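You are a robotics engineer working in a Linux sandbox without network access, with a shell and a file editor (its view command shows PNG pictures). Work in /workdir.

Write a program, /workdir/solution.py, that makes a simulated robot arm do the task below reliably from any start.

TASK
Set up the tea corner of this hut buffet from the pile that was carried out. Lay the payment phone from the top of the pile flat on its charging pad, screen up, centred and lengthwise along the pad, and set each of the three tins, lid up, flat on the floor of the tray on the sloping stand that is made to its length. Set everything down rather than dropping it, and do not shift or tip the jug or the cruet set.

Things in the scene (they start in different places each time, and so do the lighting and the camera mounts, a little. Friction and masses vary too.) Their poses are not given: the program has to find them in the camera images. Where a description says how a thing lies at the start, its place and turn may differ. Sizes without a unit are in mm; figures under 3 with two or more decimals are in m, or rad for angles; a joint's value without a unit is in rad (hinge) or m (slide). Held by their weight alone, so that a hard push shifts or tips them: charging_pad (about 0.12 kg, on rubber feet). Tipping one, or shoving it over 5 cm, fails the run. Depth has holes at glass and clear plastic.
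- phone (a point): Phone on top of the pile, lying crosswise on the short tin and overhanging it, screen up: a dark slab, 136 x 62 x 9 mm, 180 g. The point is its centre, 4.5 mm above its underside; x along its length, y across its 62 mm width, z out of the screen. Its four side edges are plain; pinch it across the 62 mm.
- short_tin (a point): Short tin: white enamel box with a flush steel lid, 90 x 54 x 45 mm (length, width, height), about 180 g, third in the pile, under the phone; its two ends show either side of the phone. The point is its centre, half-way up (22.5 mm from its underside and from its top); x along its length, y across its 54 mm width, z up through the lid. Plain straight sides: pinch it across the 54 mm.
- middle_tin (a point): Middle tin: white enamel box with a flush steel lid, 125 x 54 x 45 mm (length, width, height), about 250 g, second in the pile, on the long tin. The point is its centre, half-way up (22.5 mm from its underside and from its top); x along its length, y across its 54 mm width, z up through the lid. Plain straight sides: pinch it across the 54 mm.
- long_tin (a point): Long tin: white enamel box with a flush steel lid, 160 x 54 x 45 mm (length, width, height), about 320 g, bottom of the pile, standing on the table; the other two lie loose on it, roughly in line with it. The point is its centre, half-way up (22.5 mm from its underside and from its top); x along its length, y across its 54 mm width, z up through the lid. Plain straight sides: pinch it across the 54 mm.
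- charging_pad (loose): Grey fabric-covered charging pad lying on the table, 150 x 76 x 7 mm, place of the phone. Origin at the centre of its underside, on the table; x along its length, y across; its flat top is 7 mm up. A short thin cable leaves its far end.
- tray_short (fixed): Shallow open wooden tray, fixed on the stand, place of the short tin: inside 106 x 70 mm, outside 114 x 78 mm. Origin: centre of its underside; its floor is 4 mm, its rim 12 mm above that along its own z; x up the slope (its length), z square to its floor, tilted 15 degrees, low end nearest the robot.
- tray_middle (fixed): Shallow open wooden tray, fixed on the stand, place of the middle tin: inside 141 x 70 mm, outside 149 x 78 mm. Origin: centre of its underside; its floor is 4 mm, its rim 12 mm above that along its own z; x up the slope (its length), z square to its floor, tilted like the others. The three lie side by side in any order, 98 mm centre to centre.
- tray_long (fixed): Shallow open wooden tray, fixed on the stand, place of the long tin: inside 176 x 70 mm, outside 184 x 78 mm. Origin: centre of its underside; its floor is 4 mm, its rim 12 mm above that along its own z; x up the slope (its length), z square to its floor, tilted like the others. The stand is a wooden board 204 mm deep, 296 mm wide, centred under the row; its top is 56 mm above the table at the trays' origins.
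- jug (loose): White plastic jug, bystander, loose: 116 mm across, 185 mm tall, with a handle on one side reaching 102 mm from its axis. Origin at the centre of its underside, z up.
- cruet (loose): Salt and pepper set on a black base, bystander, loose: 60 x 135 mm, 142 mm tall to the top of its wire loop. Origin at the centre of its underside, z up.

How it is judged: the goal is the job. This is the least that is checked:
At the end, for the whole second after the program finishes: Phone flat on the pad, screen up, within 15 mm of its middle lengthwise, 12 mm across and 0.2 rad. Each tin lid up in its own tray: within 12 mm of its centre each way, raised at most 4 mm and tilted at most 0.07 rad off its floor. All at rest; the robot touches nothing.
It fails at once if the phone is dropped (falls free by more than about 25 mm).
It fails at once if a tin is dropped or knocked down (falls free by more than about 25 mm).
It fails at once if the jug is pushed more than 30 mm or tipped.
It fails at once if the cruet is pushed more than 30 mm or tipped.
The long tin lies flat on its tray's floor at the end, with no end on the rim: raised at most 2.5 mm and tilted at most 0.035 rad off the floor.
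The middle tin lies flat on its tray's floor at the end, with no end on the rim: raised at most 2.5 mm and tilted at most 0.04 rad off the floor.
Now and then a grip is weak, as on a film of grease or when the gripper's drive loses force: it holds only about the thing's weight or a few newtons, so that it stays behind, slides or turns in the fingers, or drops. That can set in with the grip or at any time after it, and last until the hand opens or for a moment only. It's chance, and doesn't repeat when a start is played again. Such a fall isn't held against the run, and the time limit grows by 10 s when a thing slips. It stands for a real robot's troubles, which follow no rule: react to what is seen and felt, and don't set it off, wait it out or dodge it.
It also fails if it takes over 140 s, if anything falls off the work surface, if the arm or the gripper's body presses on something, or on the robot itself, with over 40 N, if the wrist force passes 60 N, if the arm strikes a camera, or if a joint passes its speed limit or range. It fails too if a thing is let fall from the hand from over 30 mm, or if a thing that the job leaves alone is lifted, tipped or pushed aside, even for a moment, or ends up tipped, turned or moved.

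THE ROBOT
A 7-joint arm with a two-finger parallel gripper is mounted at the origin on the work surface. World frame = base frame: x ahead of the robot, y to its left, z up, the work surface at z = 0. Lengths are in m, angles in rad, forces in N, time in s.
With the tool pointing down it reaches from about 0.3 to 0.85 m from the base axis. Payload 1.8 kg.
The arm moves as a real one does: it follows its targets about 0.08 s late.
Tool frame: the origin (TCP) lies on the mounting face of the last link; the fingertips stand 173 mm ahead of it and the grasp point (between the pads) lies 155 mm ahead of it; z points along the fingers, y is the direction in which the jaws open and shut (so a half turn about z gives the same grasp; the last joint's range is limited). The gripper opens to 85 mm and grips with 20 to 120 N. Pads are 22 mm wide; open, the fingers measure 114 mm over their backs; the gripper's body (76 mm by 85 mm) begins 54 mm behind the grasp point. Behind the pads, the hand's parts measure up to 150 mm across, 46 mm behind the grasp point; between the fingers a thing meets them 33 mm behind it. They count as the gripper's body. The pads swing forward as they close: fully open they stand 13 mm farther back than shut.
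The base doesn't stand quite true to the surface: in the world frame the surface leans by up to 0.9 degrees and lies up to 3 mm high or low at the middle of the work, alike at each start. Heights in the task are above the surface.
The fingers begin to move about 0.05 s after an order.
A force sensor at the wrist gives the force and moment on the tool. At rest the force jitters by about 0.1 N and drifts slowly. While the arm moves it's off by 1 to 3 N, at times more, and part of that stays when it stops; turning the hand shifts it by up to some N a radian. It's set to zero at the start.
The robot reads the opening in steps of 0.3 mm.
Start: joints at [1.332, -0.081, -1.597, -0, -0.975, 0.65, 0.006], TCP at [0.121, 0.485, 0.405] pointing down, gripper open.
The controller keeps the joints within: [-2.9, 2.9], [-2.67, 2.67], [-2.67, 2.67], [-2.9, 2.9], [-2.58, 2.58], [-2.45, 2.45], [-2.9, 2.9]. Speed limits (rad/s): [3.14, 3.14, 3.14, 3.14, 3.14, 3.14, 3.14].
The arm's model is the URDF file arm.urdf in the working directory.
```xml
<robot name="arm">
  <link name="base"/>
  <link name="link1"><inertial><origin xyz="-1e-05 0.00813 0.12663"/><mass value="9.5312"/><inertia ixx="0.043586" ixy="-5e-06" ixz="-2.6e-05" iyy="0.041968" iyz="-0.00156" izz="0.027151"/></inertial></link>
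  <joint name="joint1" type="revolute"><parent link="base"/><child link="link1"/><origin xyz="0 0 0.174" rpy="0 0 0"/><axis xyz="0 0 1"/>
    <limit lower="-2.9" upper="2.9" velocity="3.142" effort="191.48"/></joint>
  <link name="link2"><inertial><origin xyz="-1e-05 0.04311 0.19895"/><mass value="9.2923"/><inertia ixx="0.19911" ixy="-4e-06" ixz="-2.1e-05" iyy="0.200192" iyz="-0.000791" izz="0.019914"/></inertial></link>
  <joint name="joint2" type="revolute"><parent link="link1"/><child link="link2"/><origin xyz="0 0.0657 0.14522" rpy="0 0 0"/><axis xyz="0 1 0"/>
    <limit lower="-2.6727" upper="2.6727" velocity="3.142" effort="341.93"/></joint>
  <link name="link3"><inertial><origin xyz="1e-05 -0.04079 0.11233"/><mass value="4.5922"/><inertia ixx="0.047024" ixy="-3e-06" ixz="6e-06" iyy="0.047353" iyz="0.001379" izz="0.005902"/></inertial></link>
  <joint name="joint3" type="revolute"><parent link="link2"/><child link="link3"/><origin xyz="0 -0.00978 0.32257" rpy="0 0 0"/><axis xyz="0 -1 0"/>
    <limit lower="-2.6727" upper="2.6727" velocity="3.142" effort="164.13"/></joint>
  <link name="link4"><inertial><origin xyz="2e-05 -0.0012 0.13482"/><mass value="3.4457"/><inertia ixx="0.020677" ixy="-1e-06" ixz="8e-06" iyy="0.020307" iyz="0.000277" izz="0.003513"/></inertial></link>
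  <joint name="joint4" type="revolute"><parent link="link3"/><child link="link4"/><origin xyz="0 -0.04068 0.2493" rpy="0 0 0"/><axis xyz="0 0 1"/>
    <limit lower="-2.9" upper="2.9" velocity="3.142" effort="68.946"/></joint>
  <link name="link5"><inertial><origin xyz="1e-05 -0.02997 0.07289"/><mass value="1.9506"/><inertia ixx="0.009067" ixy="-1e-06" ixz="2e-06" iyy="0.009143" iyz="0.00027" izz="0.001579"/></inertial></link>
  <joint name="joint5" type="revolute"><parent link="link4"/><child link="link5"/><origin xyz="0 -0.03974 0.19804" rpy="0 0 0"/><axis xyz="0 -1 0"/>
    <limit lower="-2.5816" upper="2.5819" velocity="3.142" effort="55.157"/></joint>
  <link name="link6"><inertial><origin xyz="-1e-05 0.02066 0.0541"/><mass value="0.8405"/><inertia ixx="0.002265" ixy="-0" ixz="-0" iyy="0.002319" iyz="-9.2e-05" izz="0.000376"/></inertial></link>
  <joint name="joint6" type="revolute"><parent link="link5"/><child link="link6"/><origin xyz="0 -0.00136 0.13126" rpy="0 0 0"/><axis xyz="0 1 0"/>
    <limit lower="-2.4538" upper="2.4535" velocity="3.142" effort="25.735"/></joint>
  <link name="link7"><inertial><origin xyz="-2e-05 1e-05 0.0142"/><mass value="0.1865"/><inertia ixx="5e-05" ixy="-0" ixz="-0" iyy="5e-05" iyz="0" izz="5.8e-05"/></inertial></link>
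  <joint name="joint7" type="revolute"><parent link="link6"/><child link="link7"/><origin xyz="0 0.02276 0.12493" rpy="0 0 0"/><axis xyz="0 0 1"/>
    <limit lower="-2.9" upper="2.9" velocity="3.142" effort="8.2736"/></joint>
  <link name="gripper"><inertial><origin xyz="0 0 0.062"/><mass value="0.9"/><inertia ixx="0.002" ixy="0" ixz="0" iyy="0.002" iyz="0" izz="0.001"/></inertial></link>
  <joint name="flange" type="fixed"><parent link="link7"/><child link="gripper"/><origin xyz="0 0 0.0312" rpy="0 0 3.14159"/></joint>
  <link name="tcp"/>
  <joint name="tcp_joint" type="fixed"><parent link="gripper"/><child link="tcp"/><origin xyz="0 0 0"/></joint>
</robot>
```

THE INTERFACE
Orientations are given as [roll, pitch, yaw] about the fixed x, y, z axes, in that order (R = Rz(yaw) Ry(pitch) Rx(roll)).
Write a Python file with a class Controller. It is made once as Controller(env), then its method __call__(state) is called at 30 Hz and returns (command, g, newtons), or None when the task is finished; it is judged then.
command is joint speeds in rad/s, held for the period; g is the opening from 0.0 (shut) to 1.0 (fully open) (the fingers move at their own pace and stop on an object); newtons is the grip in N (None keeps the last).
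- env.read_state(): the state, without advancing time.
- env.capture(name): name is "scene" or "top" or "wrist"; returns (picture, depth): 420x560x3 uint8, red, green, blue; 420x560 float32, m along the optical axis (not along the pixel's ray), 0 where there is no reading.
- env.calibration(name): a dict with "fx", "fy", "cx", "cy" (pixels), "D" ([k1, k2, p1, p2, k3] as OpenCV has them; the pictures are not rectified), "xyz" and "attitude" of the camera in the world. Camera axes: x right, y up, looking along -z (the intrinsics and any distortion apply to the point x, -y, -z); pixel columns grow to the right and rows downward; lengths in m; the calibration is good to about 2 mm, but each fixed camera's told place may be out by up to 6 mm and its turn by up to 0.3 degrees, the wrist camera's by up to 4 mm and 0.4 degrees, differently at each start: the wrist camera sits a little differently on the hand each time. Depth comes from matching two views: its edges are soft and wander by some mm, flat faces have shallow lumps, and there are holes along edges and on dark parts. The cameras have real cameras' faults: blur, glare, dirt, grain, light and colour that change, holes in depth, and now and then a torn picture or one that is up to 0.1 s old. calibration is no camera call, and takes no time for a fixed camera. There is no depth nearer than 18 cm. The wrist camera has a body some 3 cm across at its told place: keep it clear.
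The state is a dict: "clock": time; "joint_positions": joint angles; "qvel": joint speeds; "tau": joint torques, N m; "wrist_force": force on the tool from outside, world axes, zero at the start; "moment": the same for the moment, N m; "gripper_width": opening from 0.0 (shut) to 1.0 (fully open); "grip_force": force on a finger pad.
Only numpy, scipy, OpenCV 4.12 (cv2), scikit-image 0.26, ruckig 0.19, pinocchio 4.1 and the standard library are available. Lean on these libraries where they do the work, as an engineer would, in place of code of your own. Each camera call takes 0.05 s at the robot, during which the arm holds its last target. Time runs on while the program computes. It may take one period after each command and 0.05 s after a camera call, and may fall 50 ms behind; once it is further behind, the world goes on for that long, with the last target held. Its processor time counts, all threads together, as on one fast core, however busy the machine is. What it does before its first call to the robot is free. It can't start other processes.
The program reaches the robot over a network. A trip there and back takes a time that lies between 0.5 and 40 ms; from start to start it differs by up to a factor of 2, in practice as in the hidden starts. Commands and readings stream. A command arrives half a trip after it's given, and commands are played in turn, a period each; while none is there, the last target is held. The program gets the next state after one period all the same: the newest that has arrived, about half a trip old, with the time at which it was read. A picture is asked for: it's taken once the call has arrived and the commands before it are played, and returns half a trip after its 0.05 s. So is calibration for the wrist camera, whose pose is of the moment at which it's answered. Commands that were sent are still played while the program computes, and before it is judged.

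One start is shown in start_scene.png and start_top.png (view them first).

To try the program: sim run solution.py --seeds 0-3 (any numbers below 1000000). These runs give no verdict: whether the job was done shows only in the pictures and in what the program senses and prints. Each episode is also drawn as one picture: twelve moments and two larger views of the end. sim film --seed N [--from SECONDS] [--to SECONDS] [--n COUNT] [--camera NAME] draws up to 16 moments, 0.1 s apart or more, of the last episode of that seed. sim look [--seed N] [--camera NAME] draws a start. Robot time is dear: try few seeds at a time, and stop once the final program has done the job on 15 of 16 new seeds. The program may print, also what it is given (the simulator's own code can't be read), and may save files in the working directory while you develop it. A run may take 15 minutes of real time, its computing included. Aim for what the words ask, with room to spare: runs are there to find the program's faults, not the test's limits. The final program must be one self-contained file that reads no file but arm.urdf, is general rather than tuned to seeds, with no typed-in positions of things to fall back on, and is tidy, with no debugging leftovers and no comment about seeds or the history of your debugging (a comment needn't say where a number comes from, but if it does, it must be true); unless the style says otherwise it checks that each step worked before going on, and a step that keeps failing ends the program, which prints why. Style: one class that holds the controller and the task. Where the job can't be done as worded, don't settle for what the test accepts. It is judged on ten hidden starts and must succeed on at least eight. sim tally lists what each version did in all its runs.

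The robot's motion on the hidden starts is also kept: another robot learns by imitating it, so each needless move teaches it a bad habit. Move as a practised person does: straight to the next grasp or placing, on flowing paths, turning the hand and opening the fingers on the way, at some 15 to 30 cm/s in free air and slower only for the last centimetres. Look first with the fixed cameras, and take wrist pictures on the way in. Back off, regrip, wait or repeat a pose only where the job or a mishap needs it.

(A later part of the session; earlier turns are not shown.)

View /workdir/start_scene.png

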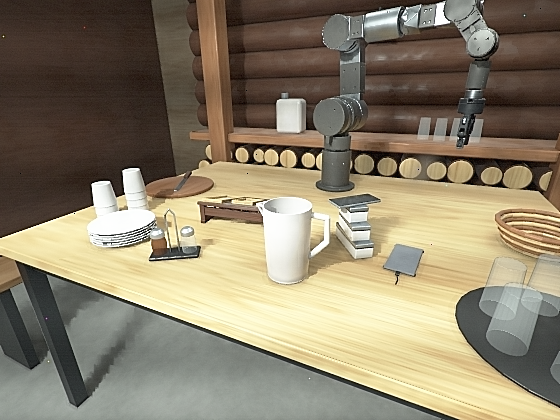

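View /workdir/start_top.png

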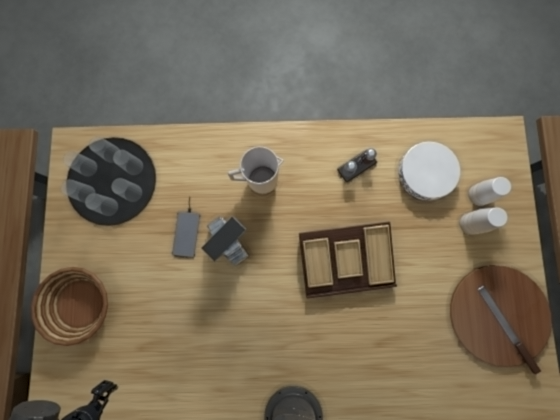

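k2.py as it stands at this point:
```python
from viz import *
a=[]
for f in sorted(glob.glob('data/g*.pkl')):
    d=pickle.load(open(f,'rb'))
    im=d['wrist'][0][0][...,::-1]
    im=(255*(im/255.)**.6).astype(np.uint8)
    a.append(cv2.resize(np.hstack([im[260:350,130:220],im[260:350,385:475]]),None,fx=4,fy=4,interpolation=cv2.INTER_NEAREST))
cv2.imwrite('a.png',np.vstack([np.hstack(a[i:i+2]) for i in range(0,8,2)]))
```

```bash
cd /workdir; cat > solution.py <<'E'
"""Set up the tea corner: the phone onto its pad, each tin into its tray.

The top camera gives the layout. A wrist picture on the way in to each grasp and each
placing corrects it, and things are set down by touch. The task is a generator that
yields once per control period; the hand's path is a sum of overlapping smooth strokes.

A thing's frame is at the centre of its upper face, x along its length, z up. A hand
pose is (x, y, z of the grasp point, tilt about x, tilt about y, yaw).
"""
import itertools
from pathlib import Path
from types import SimpleNamespace as Record

import cv2
import numpy as np
import pinocchio as pin
import ruckig
from scipy.spatial.transform import Rotation

DT = 1 / 30
START_JOINTS = np.array([1.332, -0.081, -1.597, 0.0, -0.975, 0.65, 0.006])
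JOINT_RANGE = np.array([2.9, 2.67, 2.67, 2.9, 2.58, 2.45, 2.9]) - 0.05
JOINT_SPEED = 2.2
GRASP_POINT = 0.155
FULL_OPENING = 0.085
LAG = 0.125                 # from a command to its reading: servo and network

# name: size, how far the fingertips reach below the upper face, grip
THINGS = {
    "phone": ((0.136, 0.062, 0.009), 0.007, 50),
    "short tin": ((0.090, 0.054, 0.045), 0.029, 60),
    "middle tin": ((0.125, 0.054, 0.045), 0.029, 60),
    "long tin": ((0.160, 0.054, 0.045), 0.029, 60),
}
PAD_SIZE = (0.150, 0.076, 0.007)
BOARD_SIZE = (0.204, 0.296)
BOARD_HEIGHT = 0.056
SLOPE = np.radians(15)
TRAY_EXTRA = 0.024          # a tray's outside over its tin's size
TRAY_PITCH, TRAY_FLOOR, TRAY_RIM = 0.098, 0.004, 0.012

CRUISE, CLIMB, APPROACH, CREEP = 0.27, 0.2, 0.13, 0.018
PICK_VIEW, PLACE_VIEW, FINAL_VIEW = 0.085, 0.055, 0.155     # heights for pictures
TOUCH = 3.0
TRIES = 4

WORK_CENTRE, WORK_HALF = (0.55, 0.0), (0.3, 0.6)
CELL, MAP_ORIGIN, MAP_SHAPE = 0.005, np.array([-0.1, -0.9]), (240, 360)


class Controller:
    def __init__(self, env):
        cv2.setNumThreads(1)
        self.env = env
        self.model = pin.buildModelFromUrdf(str(Path("arm.urdf")))
        self.data = self.model.createData()
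        self.tcp = self.model.getFrameId("tcp")
        self.q = START_JOINTS.copy()
        self.target = self.hand_pose(self.hand_frame(self.q) @ self.frame(rpy=(np.pi, 0, 0)))
        self.steps = np.zeros((0, 6))
        self.opening, self.grip = FULL_OPENING, None
        self.things = [Record(name=name, size=np.array(size), bite=bite, grip=grip, pose=None)
                       for name, (size, bite, grip) in THINGS.items()]
        self.held = None
        self.cameras = {}
        self.state = None
        self.task = self.run()

    def __call__(self, state):
        self.state = state
        try:
            next(self.task)
        except StopIteration:
            return None
        except RuntimeError as reason:
            print(f"Stopped: {reason}")
            return None
        if len(self.steps):
            self.target, self.steps = self.target + self.steps[0], self.steps[1:]
        return self.joint_speeds(), self.opening / FULL_OPENING, self.grip

    # ---------------------------------------------------------------- the task

    def run(self):
        self.calibrate_wrist()
        self.survey()
        for thing in self.things:
            yield from self.put_away(thing)
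        yield from self.travel(self.hand_pose(self.stand.pose @ self.frame((0, 0, 0.05 + FINAL_VIEW))))
        yield from self.finish()
        self.final_check()

    def final_check(self):
        self.capture("wrist")
        self.capture("top")

    def put_away(self, thing):
        for _ in range(TRIES):
            if (yield from self.pick(thing)) and (yield from self.place(thing)):
                return
            yield from self.recover(thing)
        raise RuntimeError(f"the {thing.name} was not in place after {TRIES} tries")

    def recover(self, thing):
        self.brake()
        yield from self.finish()
        self.held = None
        self.opening = FULL_OPENING
        view = self.target.copy()
        view[2:5] = 0.3, 0, 0
        yield from self.travel(view)
        yield from self.finish()
        for _ in range(15):
            yield
        self.capture("wrist")
        self.capture("top")
        raise RuntimeError("lost")

    def pick(self, thing):
        grasp = self.choose_grasp(thing)
        view = yield from self.look_from(self.backed_off(grasp, PICK_VIEW))
        found = self.locate(view, thing.size, thing.pose)
        if found is None:
            print(f"The {thing.name} is not where it was expected")
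            return False
        if thing is self.things[0] and not self.registered:
            self.register(found[:3, 3] - thing.pose[:3, 3])
        thing.pose = found
        grasp = self.hand_pose(self.grasp_frame(thing, thing.pose), grasp[5])
        rest_force = self.force()
        self.approach(grasp, 0.004 if thing.bite < 0.01 else 0.0)
        yield
        self.predict_next(view, thing)
        while self.height_over(grasp) > 0.012:
            yield
            if self.push(rest_force) > 3 * TOUCH:
                self.yield_to_contact()
                print(f"The hand met something above the {thing.name}")
                return False
        self.opening, self.grip = 0.0, thing.grip
        if thing.bite < 0.01:
            yield from self.creep(grasp, rest_force)
        for _ in range(45):
            yield
            if self.state["grip_force"] > 0.6 * thing.grip and not len(self.steps):
                break
        if abs(self.width() - thing.size[1]) > 0.004:
            print(f"The grip on the {thing.name} failed")
            return False
        self.held = thing
        thing.in_hand = np.linalg.inv(self.hand_frame()) @ thing.pose
        thing.in_hand[1, 3] = 0.0
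        thing.in_hand[:3, :3] = np.diag([1.0, -1.0, -1.0])
        return True

    def place(self, thing):
        goal = self.choose_placing(thing)
        view = yield from self.look_from(self.backed_off(goal, PLACE_VIEW))
        if view is None:
            print(f"The {thing.name} slipped from the fingers")
            return False
        self.measure_in_hand(view, thing)
        yield
        self.refine_site(view, thing.site)
        goal = self.placing_pose(thing, goal[5])
        rest_force = self.force()
        self.approach(goal, 0.006)
        while self.height_over(goal) > 0.016 and self.push(rest_force) < 2 * TOUCH:
            yield
            if self.slipped():
                print(f"The {thing.name} slipped from the fingers")
                return False
        touched = yield from self.creep(self.backed_off(goal, -0.007), rest_force)
        print("touch", thing.name, touched, round(self.height_over(goal) * 1000, 1))
        thing.pose = self.hand_frame() @ thing.in_hand
        self.held = None
        self.opening = thing.size[1] + 0.016
        for _ in range(30):
            yield
            if self.width() > thing.size[1] + 0.006:
                break
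        return True

    # ---------------------------------------------------------------- choosing poses

    def grasp_frame(self, thing, pose):
        tips = self.fingertips(thing.size[1])
        return pose @ self.frame((0, 0, tips - thing.bite))

    def slot(self, thing):
        """The thing's frame when it lies in its place."""
        return thing.site.pose @ self.frame((0, thing.slot, thing.site.floor + thing.size[2]))

    def placing_pose(self, thing, near_yaw):
        options = [self.hand_pose(self.slot(thing) @ self.frame(rpy=(0, 0, turn))
                                  @ np.linalg.inv(thing.in_hand) @ self.frame(rpy=(np.pi, 0, 0)),
                                  near_yaw, 2 * np.pi) for turn in (0, np.pi)]
        return min(options, key=lambda pose: abs(pose[5] - near_yaw))

    def choose_grasp(self, thing):
        frame = self.grasp_frame(thing, thing.pose)
        options = [self.hand_pose(frame, self.target[5] + turn) for turn in (-np.pi, 0, np.pi)]
        return self.best_pose(options, thing, self.hand_pose(self.slot(thing))[5])

    def choose_placing(self, thing):
        options = [self.placing_pose(thing, self.target[5] + turn) for turn in (-np.pi, 0, np.pi)]
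        return self.best_pose(options, thing, None)

    def best_pose(self, options, thing, next_yaw):
        """Of the half turns of a pose: the least turning that keeps the hand's body clear."""
        heights = self.height_map(skip=thing, margin=0.01)
        body = self.hand_points(FULL_OPENING, fingers=False)

        def cost(pose):
            turning = abs(pose[5] - self.target[5])
            if next_yaw is not None:
                turning += abs(pose[5] - next_yaw)
            wound_up = abs(pose[5] - np.arctan2(pose[1], pose[0])) > 2.6
            overlap = max(0.0, self.overlap(pose[None], body, heights)[0])
            return turning + 1000 * wound_up + 1000 * overlap

        return min(options, key=cost)

    # ---------------------------------------------------------------- moving

    def travel(self, goal):
        """Queue a rise, a traverse and a descent that overlap as far as the obstacles allow.

        Returns when the traverse has ended. False if the held thing was lost on the way.
        """
        start = self.planned_end()
        heights = self.height_map(skip=self.held, margin=0.015) + 0.015
        points = self.hand_points(FULL_OPENING)
        if self.held is not None:
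            points = np.vstack([points, self.apply(self.held.in_hand, self.underside(self.held.size))])
        share = np.linspace(0, 1, 41)
        lacking = self.overlap(start + share[:, None] * (goal - start), points, heights)
        rises = np.arange(0.0, 0.3, 0.01) + (0.03 if self.held is not None else 0.0)
        drops = np.arange(0.015, 0.3, 0.01)
        room = rises[:, None, None] * (1 - share) + drops[None, :, None] * share
        cost = rises[:, None] + 1.1 * drops + 100 * np.maximum(lacking - 0.95 * room, 0).max(axis=2)
        i, j = np.unravel_index(np.argmin(cost), cost.shape)
        high_start, high_goal = self.backed_off(start, rises[i]), self.backed_off(goal, drops[j])
        rise = self.stroke(high_start - start, CLIMB)
        traverse = self.stroke(high_goal - high_start, CRUISE)
        descent = self.stroke(goal - high_goal, CLIMB)

        def clear(steps, origin):
            path = origin + np.cumsum(steps, axis=0)
            return self.overlap(path[::2], points, heights) < 0.002

        risen = np.cumsum(np.linalg.norm(rise[:, :3], axis=1))
        delay = int(np.searchsorted(risen, 0.008))
        while delay < len(rise) and not clear(self.overlaid(rise, traverse, delay), start)[delay // 2 + 2:].all():
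            delay += 2
        lead = max(len(descent) - 3, 0)
        while lead > 0 and not clear(self.overlaid(traverse, descent, max(len(traverse) - lead, 0)), high_start).all():
            lead -= 2
        delay += len(self.steps)
        self.steps = self.overlaid(self.steps, rise, len(self.steps))
        self.steps = self.overlaid(self.steps, traverse, delay)
        self.steps = self.overlaid(self.steps, descent, delay + max(len(traverse) - lead, 0))
        for tick in range(len(self.steps) - 3):
            yield
            if self.slipped():
                return False
            if self.held is None and tick >= delay + 3:
                self.opening = FULL_OPENING
        return True

    def look_from(self, pose):
        """Travel to a pose and take a wrist picture while drifting slowly on through it."""
        if not (yield from self.travel(pose)):
            return None
        drift = self.backed_off(pose, -0.008) - pose
        self.steps = self.overlaid(self.steps, self.stroke(drift, 0.022))
        for _ in range(6):
            yield
        return None if self.slipped() else self.capture("wrist")

    def approach(self, goal, short_by):
        """Queue the way in along the fingers, ending `short_by` before the goal.

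        The sideways part is made first, so that the last stretch is straight.
        """
        change = self.backed_off(goal, short_by) - self.planned_end()
        axis = self.backed_off(goal, 1.0) - goal
        inward = axis * (axis @ change)
        sideways = self.stroke(change - inward, APPROACH)
        descent = self.stroke(inward, APPROACH)
        self.steps = self.overlaid(self.steps, sideways)
        self.steps = self.overlaid(self.steps, descent, max(0, len(sideways) - 2 * len(descent) // 3))

    def creep(self, goal, rest_force):
        """Go on slowly until the hand is at the goal or touches. True on touch."""
        step = self.backed_off(goal, -CREEP * DT) - goal
        for _ in range(60):
            if self.push(rest_force) > TOUCH:
                self.yield_to_contact()
                return True
            if len(self.steps) < 2 and self.height_over(goal) < CREEP * LAG:
                break
            if len(self.steps) < 4:
                self.steps = self.overlaid(self.steps, step[None])
            yield
        return False

    def yield_to_contact(self):
        """Drop the rest of the path and take back what the target has run ahead."""
        ahead = max(self.height_over(self.target), 0.0)
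        back = self.backed_off(self.target, 0.8 * ahead) - self.target
        self.steps = np.tile(back / 2, (2, 1))

    def brake(self):
        if len(self.steps):
            self.steps = np.linspace(1, 0, 8)[1:, None] * self.steps[0]

    def finish(self):
        for _ in range(len(self.steps) + 4):
            yield

    def planned_end(self):
        return self.target + self.steps.sum(axis=0)

    @staticmethod
    def stroke(change, speed):
        """The per-period steps of a jerk-limited straight move from rest to rest."""
        length = max(np.linalg.norm(change[:3]), 0.2 * np.linalg.norm(change[3:]))
        if length < 1e-5:
            return np.zeros((0, 6))
        request, path = ruckig.InputParameter(1), ruckig.Trajectory(1)
        request.target_position, request.max_velocity = [length], [speed]
        request.max_acceleration, request.max_jerk = [0.8], [6.0]
        ruckig.Ruckig(1).calculate(request, path)
        times = np.minimum(np.arange(0, path.duration + DT, DT), path.duration)
        return np.diff([path.at_time(t)[0][0] / length for t in times])[:, None] * change

    @staticmethod
    def overlaid(steps, more, delay=0):
        total = np.zeros((max(len(steps), delay + len(more)), 6))
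        total[:len(steps)] = steps
        total[delay:delay + len(more)] += more
        return total

    def joint_speeds(self):
        """Speeds that bring the joint target to the hand's target in one period."""
        rotation = self.hand_rotation(self.target)
        q = self.q.copy()
        for _ in range(2):
            now = self.hand_frame(q)
            turn = pin.log3(rotation @ now[:3, :3].T)
            shift = self.target[:3] - now[:3, 3] - GRASP_POINT * (rotation[:, 2] - now[:3, 2])
            jacobian = pin.computeFrameJacobian(self.model, self.data, q, self.tcp, pin.LOCAL_WORLD_ALIGNED)
            q += jacobian.T @ np.linalg.solve(jacobian @ jacobian.T + 1e-5 * np.eye(6), np.r_[shift, turn])
        speeds = (np.clip(q, -JOINT_RANGE, JOINT_RANGE) - self.q) / DT
        speeds /= max(1.0, np.abs(speeds).max() / JOINT_SPEED)
        self.q = self.q + speeds * DT
        return speeds

    # ---------------------------------------------------------------- feeling

    def width(self):
        return self.state["gripper_width"] * FULL_OPENING

    def force(self):
        return np.array(self.state["wrist_force"])

    def push(self, rest_force):
        """The force against the fingers' direction, over the force at rest."""
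        return (rest_force - self.force()) @ self.hand_rotation(self.target)[:, 2]

    def slipped(self):
        return self.held is not None and self.width() < self.held.size[1] - 0.005

    def height_over(self, pose):
        """How far the hand really is from a pose, along the fingers."""
        return (pose[:3] - self.hand_frame()[:3, 3]) @ self.hand_rotation(pose)[:, 2]

    # ---------------------------------------------------------------- obstacles

    def hand_points(self, opening, fingers=True):
        """Points on the hand's lower outline, in the frame of the grasp point."""
        parts = [((0, 0, -0.046), (0.04, 0.15)), ((0, 0, -0.054), (0.076, 0.085)),
                 (self.mount[:3, 3] + (0, 0, 0.02), (0.036, 0.036)), ((0, 0, -GRASP_POINT), (0.1, 0.1))]
        if fingers:
            parts.append(((0, 0, self.fingertips(opening)), (0.022, opening + 0.029)))
        return np.vstack([self.underside((*size, 0.0)) + centre for centre, size in parts])

    @staticmethod
    def underside(size):
        x, y = (np.linspace(-s / 2, s / 2, int(s / 0.025) + 2) for s in size[:2])
        return np.array(list(itertools.product(x, y, [-size[2]])))

    @staticmethod
    def fingertips(opening):
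        """How far the fingertips stand ahead of the grasp point; the pads swing on links."""
        return np.sqrt(0.057 ** 2 - (opening / 2 - 0.006) ** 2) - 0.0387

    def height_map(self, skip, margin):
        """Heights of everything on the table but one thing, widened by a margin."""
        heights = self.fixed_heights.copy()
        for thing in self.things:
            if thing is not skip:
                corners = self.apply(thing.pose, self.corners(thing.size))
                layer = np.zeros_like(heights)
                outline = cv2.convexHull(self.cells(corners)[:, ::-1].astype(np.int32))
                heights = np.maximum(heights, cv2.fillConvexPoly(layer, outline, corners[:, 2].max()))
        span = 2 * round(margin / CELL) + 1
        return cv2.dilate(heights, cv2.getStructuringElement(cv2.MORPH_ELLIPSE, (span, span)))

    @staticmethod
    def cells(points):
        return np.clip(np.rint((points[..., :2] - MAP_ORIGIN) / CELL).astype(int), 0, np.array(MAP_SHAPE) - 1)

    def overlap(self, poses, points, heights):
        """For each hand pose, how far its points dip into the height map."""
        world = points @ self.hand_rotation(poses).transpose(0, 2, 1) + poses[:, None, :3]
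        cells = self.cells(world)
        return (heights[cells[..., 0], cells[..., 1]] - world[..., 2]).max(axis=1)

    # ---------------------------------------------------------------- the layout, from the top camera

    def survey(self):
        for _ in range(TRIES):
            view = self.capture("top")
            points = self.apply(view.pose, view.points[view.points[..., 2] > 0])
            inside = (np.abs(points[:, :2] - WORK_CENTRE) < WORK_HALF).all(axis=1)
            self.table = self.fit_plane(points[inside][::7], self.frame((*WORK_CENTRE, 0)), (0.03, 0.012, 0.006))
            missing = [name for name, find in (("pile", self.find_pile), ("charging pad", self.find_pad),
                                               ("stand", self.find_stand)) if not find(view)]
            if not missing:
                self.map_obstacles(points)
                self.registered = False
                return
        raise RuntimeError(f"the top camera does not show the {' or the '.join(missing)}")

    def find_pile(self, view):
        phone, *tins = self.things
        plane = self.table @ self.frame((0, 0, sum(thing.size[2] for thing in self.things)))
        _, height = self.flatten(view, plane, WORK_HALF, 0.004)
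        level = np.where(np.isnan(height), 0.3, np.where(np.abs(height) < 0.012, 1, -1))
        score, offset = self.match(level, self.template(phone.size, 0.004), np.arange(0, np.pi, 0.08), 0.004)
        pose = plane @ offset
        shift, _ = self.fit_edges(view, pose, self.box_edges(view, pose, phone.size), 1,
                                  {0: 0.008, 1: 0.008, 5: 0.12})
        phone.pose = pose @ shift
        below = phone.pose @ self.frame((0, 0, -phone.size[2]), (0, 0, np.pi / 2))
        for tin in tins:
            tin.pose, below = below, below @ self.frame((0, 0, -tin.size[2]))
        return score > 0.35

    def find_pad(self, view):
        plane = self.table @ self.frame((0, 0, PAD_SIZE[2]))
        colour, height = self.flatten(view, plane, WORK_HALF, 0.004)
        warmth = colour[..., 0] - colour[..., 2]
        grey = np.where(height > 0.02, 0, np.clip((np.median(warmth) - warmth) / 0.2 - 1, -1, 1))
        score, offset = self.match(grey, self.template(PAD_SIZE, 0.004), np.arange(0, np.pi, 0.08), 0.004)
        pose = plane @ offset @ self.frame((0, 0, -PAD_SIZE[2]))
        self.pad = Record(pose=pose, parts=[(0.0, PAD_SIZE)], floor=PAD_SIZE[2], contrast=1)
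        self.things[0].site, self.things[0].slot = self.pad, 0.0
        self.fit_site(view, self.pad, {0: 0.008, 1: 0.008, 5: 0.1})
        return score > 0.3

    def find_stand(self, view):
        _, height = self.flatten(view, self.table @ self.frame((0, 0, BOARD_HEIGHT)), WORK_HALF, 0.004)
        height = self.smoothed(height, 3)
        slope_y, slope_x = np.gradient(height, 0.004)
        sloping = (np.abs(np.hypot(slope_x, slope_y) - np.tan(SLOPE)) < 0.15) & (np.abs(height) < 0.04)
        count, labels, stats, centres = cv2.connectedComponentsWithStats((sloping & (slope_x > 0)).astype(np.uint8))
        if count < 2:
            return False
        board = 1 + np.argmax(stats[1:, cv2.CC_STAT_AREA])
        centre = (centres[board] - np.array(height.shape[::-1]) // 2) * 0.004
        yaw = np.arctan2(slope_y[labels == board].mean(), slope_x[labels == board].mean())
        tins = self.things[1:]
        orders = list(itertools.permutations(tins))
        for turns in (np.arange(-0.2, 0.21, 0.05), np.arange(-0.05, 0.051, 0.0125)):
            pose = self.table @ self.frame((*centre, BOARD_HEIGHT), (0, -SLOPE, yaw))
            colour, _ = self.flatten(view, pose @ self.frame((0, 0, TRAY_RIM)), (0.15, 0.2), 0.003)
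            light = colour[..., 1] - np.median(colour[..., 1])
            fits = [self.match(light, sum(self.template(tin.size[:2] + TRAY_EXTRA, 0.003, 0.008, (i - 1) * TRAY_PITCH, 0.19)
                                          for i, tin in enumerate(order)) / 3, turns, 0.003) for order in orders]
            best = int(np.argmax([score for score, _ in fits]))
            orders, moved = [orders[best]], np.linalg.inv(self.table) @ pose @ fits[best][1]
            centre, yaw = moved[:2, 3], np.arctan2(-moved[0, 1], moved[1, 1])
        self.stand = Record(pose=self.table @ self.frame((*centre, BOARD_HEIGHT), (0, -SLOPE, yaw)),
                            parts=[], floor=TRAY_FLOOR, contrast=-1)
        for i, tin in enumerate(orders[0]):
            tin.site, tin.slot = self.stand, (i - 1) * TRAY_PITCH
            self.stand.parts.append((tin.slot, (*tin.size[:2] + TRAY_EXTRA, TRAY_RIM)))
        return self.fit_site(view, self.stand, {0: 0.006, 1: 0.006, 5: 0.02}) > 0.5

    def map_obstacles(self, points):
        """The height map of all that stays: bystanders get room for parts too thin for the depth."""
        pile = np.linalg.norm(points[:, :2] - self.things[0].pose[:2, 3], axis=1) < 0.1
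        robot = (points[:, 0] < 0.25) | (points[:, 2] > 0.24)
        points = points[~robot & ~(pile & (points[:, 2] < 0.16))]
        on_stand = (np.abs(self.apply(np.linalg.inv(self.stand.pose), points)[:, :2])
                    < np.array(BOARD_SIZE) / 2 + 0.01).all(axis=1)
        tops = points[:, 2] + np.where(~on_stand & (points[:, 2] > 0.07), 0.02, 0.0)
        self.fixed_heights = np.zeros(MAP_SHAPE, np.float32)
        np.maximum.at(self.fixed_heights, tuple(self.cells(points).T), tops)

    def register(self, error):
        """Move the top camera's layout by its error, as the wrist camera shows it."""
        shift = self.frame(error)
        self.table = shift @ self.table
        for part in (*self.things, self.pad, self.stand):
            part.pose = shift @ part.pose
        cells = np.rint(error[:2] / CELL).astype(int)
        self.fixed_heights = np.roll(self.fixed_heights, cells, axis=(0, 1)) + np.float32(error[2])
        self.registered = True

    # ---------------------------------------------------------------- close looks, from the wrist camera

    def calibrate_wrist(self):
        """Find where the camera really sits on the hand from the open fingertips in its picture."""
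        told = self.camera_frame(self.env.calibration("wrist"))
        self.state = self.env.read_state()
        self.mount = np.linalg.inv(self.hand_frame()) @ told
        y, z = self.width() / 2, self.fingertips(self.width())
        edges = []
        for side in (-1, 1):
            edges += [((0.009, side * y, z), (-0.009, side * y, z), (0, -side, 0)),
                      ((-0.011, side * y, z - 0.002), (-0.011, side * y, z - 0.014), (0, -side, 0)),
                      ((0.011, side * (y + 0.001), z), (0.011, side * (y + 0.006), z), (0, 0, 1))]
        for _ in range(TRIES):
            view = self.capture("wrist")
            shift, support = self.fit_edges(view, view.hand, edges, 1, {0: 0.005, 1: 0.005, 2: 0.005}, spacing=0.0007)
            if support > 0.6:
                self.mount = np.linalg.inv(shift) @ self.mount
                return
        raise RuntimeError("the wrist camera does not show the fingertips")

    def locate(self, view, size, guess, reach=0.03, turn=0.45):
        """The frame of an upper face of the given size near a guess, or None."""
        points = self.apply(view.pose, view.points[::3, ::3].reshape(-1, 3))
        local = self.apply(np.linalg.inv(guess), points)
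        near = (np.abs(local) < (size[0] / 2, size[1] / 2, 0.018)).all(axis=1)
        if near.sum() < 40:
            return None
        plane = self.fit_plane(points[near], guess, (0.004, 0.003, 0.002))
        if plane[:3, 2] @ self.table[:3, 2] > np.cos(0.04):
            plane = self.levelled(plane, self.table[:3, 2])
        pose = self.match_face(view, size, plane, 0.003, reach, np.arange(-turn, turn + 0.01, 0.075))
        pose = self.match_face(view, size, pose, 0.001, 0.005, np.arange(-0.045, 0.046, 0.015))
        level = self.face_map(view, pose, size[:2] / 2 + 0.008, 0.002)
        x, y = (np.abs(np.arange(n) - n // 2) * 0.002 - s / 2 for n, s in zip(level.shape[::-1], size))
        outside = np.maximum(x[None, :], y[:, None])
        face, around = level[outside < -0.002], level[outside > 0.003]
        print("locate", size[0], np.round([np.mean(face > 0), np.mean(face < 0), np.mean(around > 0), np.mean(around < 0)], 2),
              np.round((np.linalg.inv(guess) @ pose)[:3, 3] * 1000, 1), np.round((np.linalg.inv(guess) @ pose)[1, 0], 3))
        fits = np.mean(face > 0) > 0.3 and np.mean(face < 0) < 0.05 and np.mean(around > 0) < 0.1
        return pose if fits else None

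    def face_map(self, view, plane, half, cell):
        """+1 where the depth lies in the plane, -1 where it lies below, 0 where hidden or unknown."""
        _, height = self.flatten(view, plane, half, cell)
        return (np.abs(height) <= 0.0045).astype(np.float32) - (height < -0.0045)

    def match_face(self, view, size, plane, cell, reach, turns):
        template = self.template(size, cell, 0.008)
        half = len(template) // 2 * cell + reach
        level = self.face_map(view, plane, (half, half), cell)
        return plane @ self.match(level, template, turns, cell, inner=True)[1]

    def predict_next(self, view, thing):
        """Place the rest of the pile from the ends of the next tin, which show under this thing."""
        rest = self.things[self.things.index(thing) + 1:]
        if rest and self.piled(thing):
            pose = self.match_face(view, rest[0].size, rest[0].pose, 0.002, 0.02, np.arange(-0.4, 0.41, 0.05))
            for tin in rest:
                tin.pose, pose = pose, pose @ self.frame((0, 0, -tin.size[2]))

    def piled(self, thing):
        below = self.things[self.things.index(thing) + 1]
        offset = self.apply(np.linalg.inv(below.pose), thing.pose[:3, 3]) - (0, 0, thing.size[2])
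        return (np.abs(offset) < (0.03, 0.03, 0.01)).all()

    def measure_in_hand(self, view, thing):
        """Update how the held thing sits between the fingers."""
        edges = [(*self.apply(thing.in_hand, np.array([a, b])), thing.in_hand[:3, :3] @ out)
                 for a, b, out in self.box_edges(view, view.hand @ thing.in_hand, thing.size)]
        shift, support = self.fit_edges(view, view.hand, edges, 0, {0: 0.006, 1: 0.001, 2: 0.004, 4: 0.05},
                                        hidden=self.hidden(view, things=[]))
        print("in hand", np.round(shift[:3, 3] * 1000, 1), np.round(shift[0, 2], 3), round(support, 2))

    def refine_site(self, view, site):
        """Correct the pad's or the stand's height from the depth and its place from its edges."""
        points = self.apply(np.linalg.inv(site.pose) @ view.pose, view.points[::4, ::4].reshape(-1, 3))
        points = points[(np.abs(points[:, :2]) < np.array(BOARD_SIZE) / 2).all(axis=1)]
        for y, size in site.parts:
            points[(np.abs(points[:, :2] - (0, y)) < np.array(size[:2]) / 2).all(axis=1), 2] -= site.floor
        errors = points[np.abs(points[:, 2]) < 0.01, 2]
        before = site.pose
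        if len(errors) > 200:
            site.pose = site.pose @ self.frame((0, 0, np.median(errors)))
        support = self.fit_site(view, site, {0: 0.009, 1: 0.009, 5: 0.02}, self.hidden(view, self.things))
        d = np.linalg.inv(before) @ site.pose
        print("site", np.round(d[:3, 3] * 1000, 1), round(d[1, 0], 3), round(support, 2), len(errors))

    def fit_site(self, view, site, ranges, hidden=None):
        edges = []
        for y, size in site.parts:
            top = self.frame((0, y, size[2]))
            edges += [(a + top[:3, 3], b + top[:3, 3], out)
                      for a, b, out in self.box_edges(view, site.pose @ top, size, upper_only=hidden is not None)]
        shift, support = self.fit_edges(view, site.pose, edges, site.contrast, ranges, hidden)
        if support > 0.5:
            site.pose = site.pose @ shift
        return support

    def hidden(self, view, things):
        """The pixels that the hand and the given things cover."""
        y, z = self.width() / 2, self.fingertips(self.width())
        boxes = [(view.hand @ self.frame((0, 0, -0.03)), (0.06, 0.16, 0.03))]
        for side in (-1, 1):
            boxes += [(view.hand @ self.frame((0, side * (y + 0.008), z)), (0.024, 0.018, 0.05)),
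                      (view.hand @ self.frame((0, side * (y + 0.022), z - 0.03)), (0.04, 0.04, 0.03))]
        boxes += [(view.hand @ thing.in_hand if thing is self.held else thing.pose, thing.size) for thing in things]
        mask = np.zeros(view.points.shape[:2], np.uint8)
        for pose, size in boxes:
            corners = self.apply(pose, self.corners(size))
            if (self.apply(np.linalg.inv(view.pose), corners)[:, 2] > 0.02).all():
                cv2.fillConvexPoly(mask, cv2.convexHull(self.project(view, corners).astype(np.int32)), 1)
        return cv2.dilate(mask, np.ones((9, 9), np.uint8))

    # ---------------------------------------------------------------- pictures

    def capture(self, name):
        """An undistorted view: log colour, points in the camera's frame, and the camera's pose."""
        if name not in self.cameras:
            told = self.env.calibration(name)
            matrix = np.array([[told["fx"], 0, told["cx"]], [0, told["fy"], told["cy"]], [0, 0, 1]])
            rows, columns = np.mgrid[:420, :560]
            rays = np.dstack([columns, rows, np.ones_like(rows)]) @ np.linalg.inv(matrix).T
            maps = cv2.initUndistortRectifyMap(matrix, np.array(told["D"]), None, matrix, (560, 420), cv2.CV_32FC1)
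            self.cameras[name] = Record(matrix=matrix, rays=rays.astype(np.float32), maps=maps,
                                        pose=self.camera_frame(told))
        camera = self.cameras[name]
        before = np.array(self.state["joint_positions"])
        picture, depth = self.env.capture(name)
        self.state = self.env.read_state()
        hand = self.hand_frame((before + self.state["joint_positions"]) / 2)
        return Record(matrix=camera.matrix, hand=hand,
                      pose=hand @ self.mount if name == "wrist" else camera.pose,
                      colour=np.log(cv2.remap(picture, *camera.maps, cv2.INTER_LINEAR) + np.float32(12)),
                      points=camera.rays * cv2.remap(depth, *camera.maps, cv2.INTER_NEAREST)[..., None])

    def camera_frame(self, told):
        return self.frame(told["xyz"], told["attitude"]) @ self.frame(rpy=(np.pi, 0, 0))

    def project(self, view, points):
        pixels = self.apply(np.linalg.inv(view.pose), points) @ view.matrix.T
        return pixels[..., :2] / pixels[..., 2:]

    @staticmethod
    def flatten(view, plane, half, cell):
        """The view drawn onto a plane's grid: its colour, and the height seen over each cell."""
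        columns, rows = (2 * round(h / cell) + 1 for h in half)
        relative = (np.linalg.inv(view.pose) @ plane).astype(np.float32)
        grid = np.array([[cell, 0, -cell * (columns // 2)], [0, cell, -cell * (rows // 2)], [0, 0, 1]])
        warp = view.matrix @ relative[:3, [0, 1, 3]] @ grid
        colour = cv2.warpPerspective(view.colour, warp, (columns, rows), borderMode=cv2.BORDER_REPLICATE,
                                     flags=cv2.INTER_LINEAR | cv2.WARP_INVERSE_MAP)
        points = cv2.warpPerspective(view.points, warp, (columns, rows),
                                     flags=cv2.INTER_NEAREST | cv2.WARP_INVERSE_MAP)
        return colour, np.where(points[..., 2] > 0, (points - relative[:3, 3]) @ relative[:3, 2], np.nan)

    @staticmethod
    def smoothed(values, sigma):
        """Gaussian smoothing that bridges holes (NaN)."""
        known = cv2.GaussianBlur(np.isfinite(values).astype(np.float32), (0, 0), sigma)
        return cv2.GaussianBlur(np.nan_to_num(values), (0, 0), sigma) / (known + 1e-6)

    @staticmethod
    def template(size, cell, border=0.012, shift=0.0, half=None):
        """A filter for half the difference between a rectangle's mean and that of its border."""
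        steps = round((half or np.hypot(*size[:2]) / 2 + 1.5 * border) / cell)
        axis = np.arange(-steps, steps + 1) * cell

        def rectangle(grown):
            x, y = (np.clip((s / 2 + grown - np.abs(axis - c)) / cell + 0.5, 0, 1) for s, c in zip(size, (0, shift)))
            return np.outer(y, x).astype(np.float32)

        inside = rectangle(0.0)
        around = rectangle(border) - inside
        return (inside / inside.sum() - around / around.sum()) / 2

    def match(self, feature, template, turns, cell, inner=False):
        """The best score of a turned template on a grid, and its frame from the grid's centre."""
        middle = len(template) // 2
        feature = feature.astype(np.float32)
        if not inner:
            feature = np.pad(feature, middle)
        best = -np.inf, None
        for turn in turns:
            warp = cv2.getRotationMatrix2D((middle, middle), -np.degrees(turn), 1)
            scores = cv2.matchTemplate(feature, cv2.warpAffine(template, warp, template.shape), cv2.TM_CCORR)
            _, score, _, at = cv2.minMaxLoc(scores)
            if score > best[0]:
                best = score, self.frame((*(at - np.array(scores.shape[::-1]) // 2) * cell, 0), (0, 0, turn))
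        return best

    def box_edges(self, view, pose, size, upper_only=False):
        """A box's outline as the camera sees it: (start, end, outward) in the box's frame."""
        eye = self.apply(np.linalg.inv(pose), view.pose[:3, 3])
        edges = []
        for axis, side in itertools.product((0, 1), (-1, 1)):
            out, along = side * np.eye(3)[axis], np.eye(3)[1 - axis] * (size[1 - axis] / 2 - 0.004)
            side_shown = (eye @ out - size[axis] / 2) * size[2] / eye[2]
            if upper_only and side_shown > 0.0015:
                continue
            middle = out * size[axis] / 2 - (0, 0, size[2] if side_shown > 0.0015 else 0)
            edges.append((middle - along, middle + along, out))
        return edges

    def fit_edges(self, view, pose, edges, contrast, ranges, hidden=None, spacing=0.003):
        """Move a frame so that its edges lie on the picture's.

        contrast is +1 if the outside is lighter, -1 if darker, 0 for any change of colour.
        ranges maps a twist's component (x, y, z, roll, pitch, yaw) to how far to search.
        Returns the move, in the frame itself, and the share of the edges that it explains.
        """
        points, along, outward = [], [], []
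        for a, b, out in edges:
            count = int(np.linalg.norm(np.subtract(b, a)) / spacing) + 1
            points += list(np.linspace(a, b, count))
            along += [np.subtract(b, a)] * count
            outward += [out] * count
        points, along, outward = np.array(points), np.array(along), np.array(outward)
        pixels = self.project(view, self.apply(pose, points))

        def flow(direction):
            return (self.project(view, self.apply(pose, points + 1e-4 * direction)) - pixels) / 1e-4

        tangent = flow(along)
        tangent /= np.linalg.norm(tangent, axis=1, keepdims=True)
        normal = tangent[:, ::-1] * (1, -1)
        normal *= np.sign((normal * flow(outward)).sum(axis=1, keepdims=True))
        spans = np.array(list(ranges.values()))
        moves = [np.eye(3)[i] if i < 3 else np.cross(np.eye(3)[i - 3], points) for i in ranges]
        gain = np.array([(normal * flow(move)).sum(axis=1) for move in moves]).T * spans
        seen = ((pixels > 4) & (pixels < (555, 415))).all(axis=1)
        if hidden is not None:
            seen[seen] = hidden[tuple(pixels[seen, ::-1].astype(int).T)] == 0
        if seen.sum() < 12:
            return np.eye(4), 0.0
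        pixels, tangent, normal, gain = pixels[seen], tangent[seen], normal[seen], gain[seen]

        reach = int(np.abs(gain).sum(axis=1).max()) + 5
        across = pixels[:, None] + np.arange(-reach, reach + 1)[:, None] * normal[:, None]
        profile = np.mean([cv2.remap(view.colour, (across + k * tangent[:, None]).astype(np.float32), None,
                                     cv2.INTER_LINEAR, borderMode=cv2.BORDER_REPLICATE) for k in (-1.5, 0, 1.5)], axis=0)
        change = np.gradient(profile, axis=1)
        response = contrast * change[..., :2].mean(axis=2) if contrast else np.linalg.norm(change, axis=2) / 1.7
        votes = cv2.GaussianBlur(np.tanh(response / 0.12), (7, 1), 1.2)

        axes = [np.linspace(-1, 1, 2 * int(np.abs(g).max() / 2.5 + 1) + 1) for g in gain.T]
        trials = np.stack(np.meshgrid(*axes), axis=-1).reshape(-1, len(axes)).astype(np.float32)
        rows = np.arange(len(gain))
        lookup = (trials @ gain.T.astype(np.float32) + np.float32(reach + 0.5)).astype(np.int32) + rows * votes.shape[1]
        best = trials[np.argmax(votes.ravel()[lookup].mean(axis=1) - 0.01 * (trials ** 2).sum(axis=1))]

        window = np.clip(np.rint(gain @ best).astype(int)[:, None] + reach + np.arange(-3, 4), 1, 2 * reach - 1)
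        peak = window[rows, np.argmax(response[rows[:, None], window], axis=1)]
        left, top, right = (response[rows, peak + k] for k in (-1, 0, 1))
        found = peak - reach + np.clip((right - left) / np.maximum(4 * top - 2 * left - 2 * right, 1e-6), -0.5, 0.5)
        strength = np.clip(top / 0.05, 0, 1)
        for scale in (2.0, 1.0, 0.7):
            weight = strength / (1 + ((found - gain @ best) / scale) ** 2)
            best = np.linalg.solve(gain.T @ (weight[:, None] * gain) + 3 * np.eye(len(best)), gain.T @ (weight * found))
        twist = np.zeros(6)
        twist[list(ranges)] = best * spans
        self.last_fit = pixels, normal, gain @ best, found, top
        return self.frame(twist[:3], twist[3:]), float(np.mean((top > 0.025) & (np.abs(found - gain @ best) < 1.5)))

    # ---------------------------------------------------------------- geometry

    @staticmethod
    def frame(xyz=(0, 0, 0), rpy=(0, 0, 0)):
        return pin.SE3(pin.rpy.rpyToMatrix(*map(float, rpy)), np.array(xyz, float)).homogeneous

    @staticmethod
    def apply(frame, points):
        return points @ frame[:3, :3].T + frame[:3, 3]

    @staticmethod
    def corners(size):
        return np.array(list(itertools.product((-0.5, 0.5), (-0.5, 0.5), (-1, 0)))) * size

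    def fit_plane(self, points, guess, tolerances):
        """The guess, raised and tilted onto the plane that most of the points lie in."""
        local = self.apply(np.linalg.inv(guess), points)
        terms = np.c_[local[:, :2], np.ones(len(local))]
        plane = np.array([0, 0, np.median(local[:, 2])])
        for tolerance in tolerances:
            close = np.abs(local[:, 2] - terms @ plane) < tolerance
            if close.sum() > 10:
                plane = np.linalg.lstsq(terms[close], local[close, 2], rcond=None)[0]
        return guess @ self.frame((0, 0, plane[2]), (np.arctan(plane[1]), -np.arctan(plane[0]), 0))

    @staticmethod
    def levelled(frame, normal):
        """The frame, tilted about its origin so that its z is the given normal."""
        result = frame.copy()
        result[:3, :3] = pin.Quaternion.FromTwoVectors(frame[:3, 2].copy(), normal.copy()).matrix() @ frame[:3, :3]
        return result

    def hand_frame(self, q=None):
        """The tool frame moved to the grasp point; by default as it is measured now."""
        pin.framesForwardKinematics(self.model, self.data, np.array(self.state["joint_positions"] if q is None else q))
        return self.data.oMf[self.tcp].homogeneous @ self.frame((0, 0, GRASP_POINT))

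    @staticmethod
    def hand_rotation(pose):
        tilt = Rotation.from_rotvec(pose[..., 3:] * (1, 1, 0))
        yaw = Rotation.from_rotvec(pose[..., 3:] * (0, 0, 1))
        return (tilt * yaw).as_matrix() * (1, -1, -1)

    def hand_pose(self, frame, near_yaw=0.0, period=np.pi):
        """The hand pose that points against a frame's z, with the equivalent yaw nearest a given one."""
        upright = self.levelled(frame, np.array([0.0, 0.0, 1.0]))
        tilt = pin.log3(frame[:3, :3] @ upright[:3, :3].T)
        yaw = np.arctan2(upright[1, 0], upright[0, 0])
        return np.r_[frame[:3, 3], tilt[:2], yaw + period * np.round((near_yaw - yaw) / period)]

    def backed_off(self, pose, distance):
        return pose - np.r_[distance * self.hand_rotation(pose)[:, 2], 0, 0, 0]
E
cat > off.py <<'E'
import pickle,glob,time,numpy as np,cv2
from solution import *
np.set_printoptions(precision=4,suppress=True,linewidth=170)
class Env:
    def __init__(s,d):s.d=d
    def read_state(s):return s.d['state']
    def calibration(s,n):return s.d[n+'_cal']
    def capture(s,n):return s.d[n][0]
ims=[]
for f in sorted(glob.glob('data/g*.pkl')):
    d=pickle.load(open(f,'rb'));c=Controller(Env(d));c.state=d['state']
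    c.mount=np.eye(4)
    told=c.camera_frame(d['wrist_cal']);X=np.linalg.inv(c.hand_frame())@told
    fe=c.fit_edges;fits=[]
    def spy(view,*a,**k):
        r=fe(view,*a,**k);fits.append((view,c.last_fit));print('   fit',r[0][:3,3]*1000,round(r[0][1,0],3),round(r[1],2));return r
    c.fit_edges=spy
    t=time.time();c.calibrate_wrist();t1=time.time()
    v=c.capture('wrist');P=c.apply(v.pose,v.points[v.points[...,2]>0][::9]);pl=c.fit_plane(P,c.frame((.12,.48,0)),(.01,.003))
    v.pose=told;P=c.apply(v.pose,v.points[v.points[...,2]>0][::9]);pl0=c.fit_plane(P,c.frame((.12,.48,0)),(.01,.003))
    c.survey();print(f,'table',pl0[2,3].round(4),pl[2,3].round(4),t1-t,time.time()-t1,[round(x.slot,2) for x in c.things],c.hand_pose(c.stand.pose))
    im=cv2.resize((np.exp(fits[1][0].colour)-12).astype(np.uint8)[...,::-1],None,fx=2,fy=2,interpolation=cv2.INTER_CUBIC)
    for v,(p,n,m,fo,top) in fits[1:]:
        for u in (p+n*m[:,None])*2+.5: im[int(round(u[1])),int(round(u[0]))]=(0,0,255)
    ims.append(im[330:640,220:900])
cv2.imwrite('a.png',np.vstack([np.hstack(ims[i:i+2]) for i in range(0,8,2)]))
E
python off.py
```

View /workdir/a.png

```text
   fit [-0.4012 -2.5388 -2.6512] 0.0 0.77
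   fit [-1.4366 -1.1162  0.    ] 0.136 0.96
   fit [ 0.5516 -0.4768  0.    ] -0.024 0.94
   fit [ 0.3964 -1.5571  0.    ] -0.004 0.88
data/g0_922.pkl table 0.0013 -0.0014 0.0391387939453125 0.2328171730041504 [0.0, 0.0, 0.1, -0.1] [ 0.6241 -0.165   0.0488  0.0544 -0.2662  0.1782]
   fit [-0.7927  0.804  -1.9616] 0.0 0.79
   fit [3.4496 0.9074 0.    ] -0.015 0.96
   fit [ 1.3337 -1.8852  0.    ] 0.009 0.96
   fit [ 1.6349 -1.1042  0.    ] 0.002 1.0
data/g1_923.pkl table -0.0023 -0.0043 0.015706777572631836 0.22526884078979492 [0.0, -0.1, 0.1, 0.0] [ 0.5338 -0.3176  0.0611 -0.0401 -0.267  -0.1663]
   fit [ 0.0105  0.3046 -3.6152] 0.0 0.63
   fit [3.1311 5.9859 0.    ] -0.014 0.98
   fit [5.5613 0.4316 0.    ] 0.026 0.88
   fit [-1.0983 -0.5187  0.    ] 0.002 1.0
data/g2_920.pkl table 0.0026 -0.001 0.01811528205871582 0.22452425956726074 [0.0, -0.1, 0.0, 0.1] [ 0.5202 -0.2414  0.0625  0.0064 -0.268   0.0347]
   fit [ 0.2156  1.5614 -3.1766] 0.0 0.72
   fit [-1.3312 -2.4605  0.    ] -0.053 0.92
   fit [ 3.1182 -0.3136  0.    ] -0.027 0.89
   fit [ 0.9464 -2.659   0.    ] -0.004 1.0
data/g3_921.pkl table 0.0011 -0.0021 0.015694618225097656 0.22944211959838867 [0.0, 0.1, -0.1, 0.0] [ 0.4795 -0.3172  0.0617 -0.0484 -0.262  -0.1978]
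   fit [0.777  0.133  0.4362] 0.0 0.73
   fit [-1.8476  3.1423  0.    ] 0.023 0.98
   fit [-6.4627 -0.9378  0.    ] 0.07 0.73
   fit [0.6021 1.4554 0.    ] -0.006 1.0
data/g4_2496.pkl table -0.0025 -0.0021 0.015279293060302734 0.22402310371398926 [0.0, 0.0, 0.1, -0.1] [ 0.6735 -0.0963  0.0478 -0.0383 -0.2654 -0.1711]
   fit [ 2.0357  1.521  -4.9005] 0.0 0.81
   fit [3.303  0.1644 0.    ] 0.009 0.71
   fit [-4.9577 -1.6771  0.    ] -0.004 0.9
   fit [-0.5739 -0.9542  0.    ] -0.008 1.0
data/g5_2502.pkl table 0.0036 -0.0012 0.01478719711303711 0.22746872901916504 [0.0, -0.1, 0.1, 0.0] [ 0.4834 -0.2184  0.0567 -0.0109 -0.2714 -0.0474]
   fit [ 2.7864  0.9318 -0.7481] 0.0 0.56
   fit [ 2.7864  0.9318 -0.7481] 0.0 0.56
   fit [ 2.7864  0.9318 -0.7481] 0.0 0.56
   fit [ 2.7864  0.9318 -0.7481] 0.0 0.56
Traceback (most recent call last):
  File "/workdir/off.py", line 18, in <module>
    t=time.time();c.calibrate_wrist();t1=time.time()
                  ~~~~~~~~~~~~~~~~~^^
  File "/workdir/solution.py", line 533, in calibrate_wrist
    raise RuntimeError("the wrist camera does not show the fingertips")
RuntimeError: the wrist camera does not show the fingertips
```

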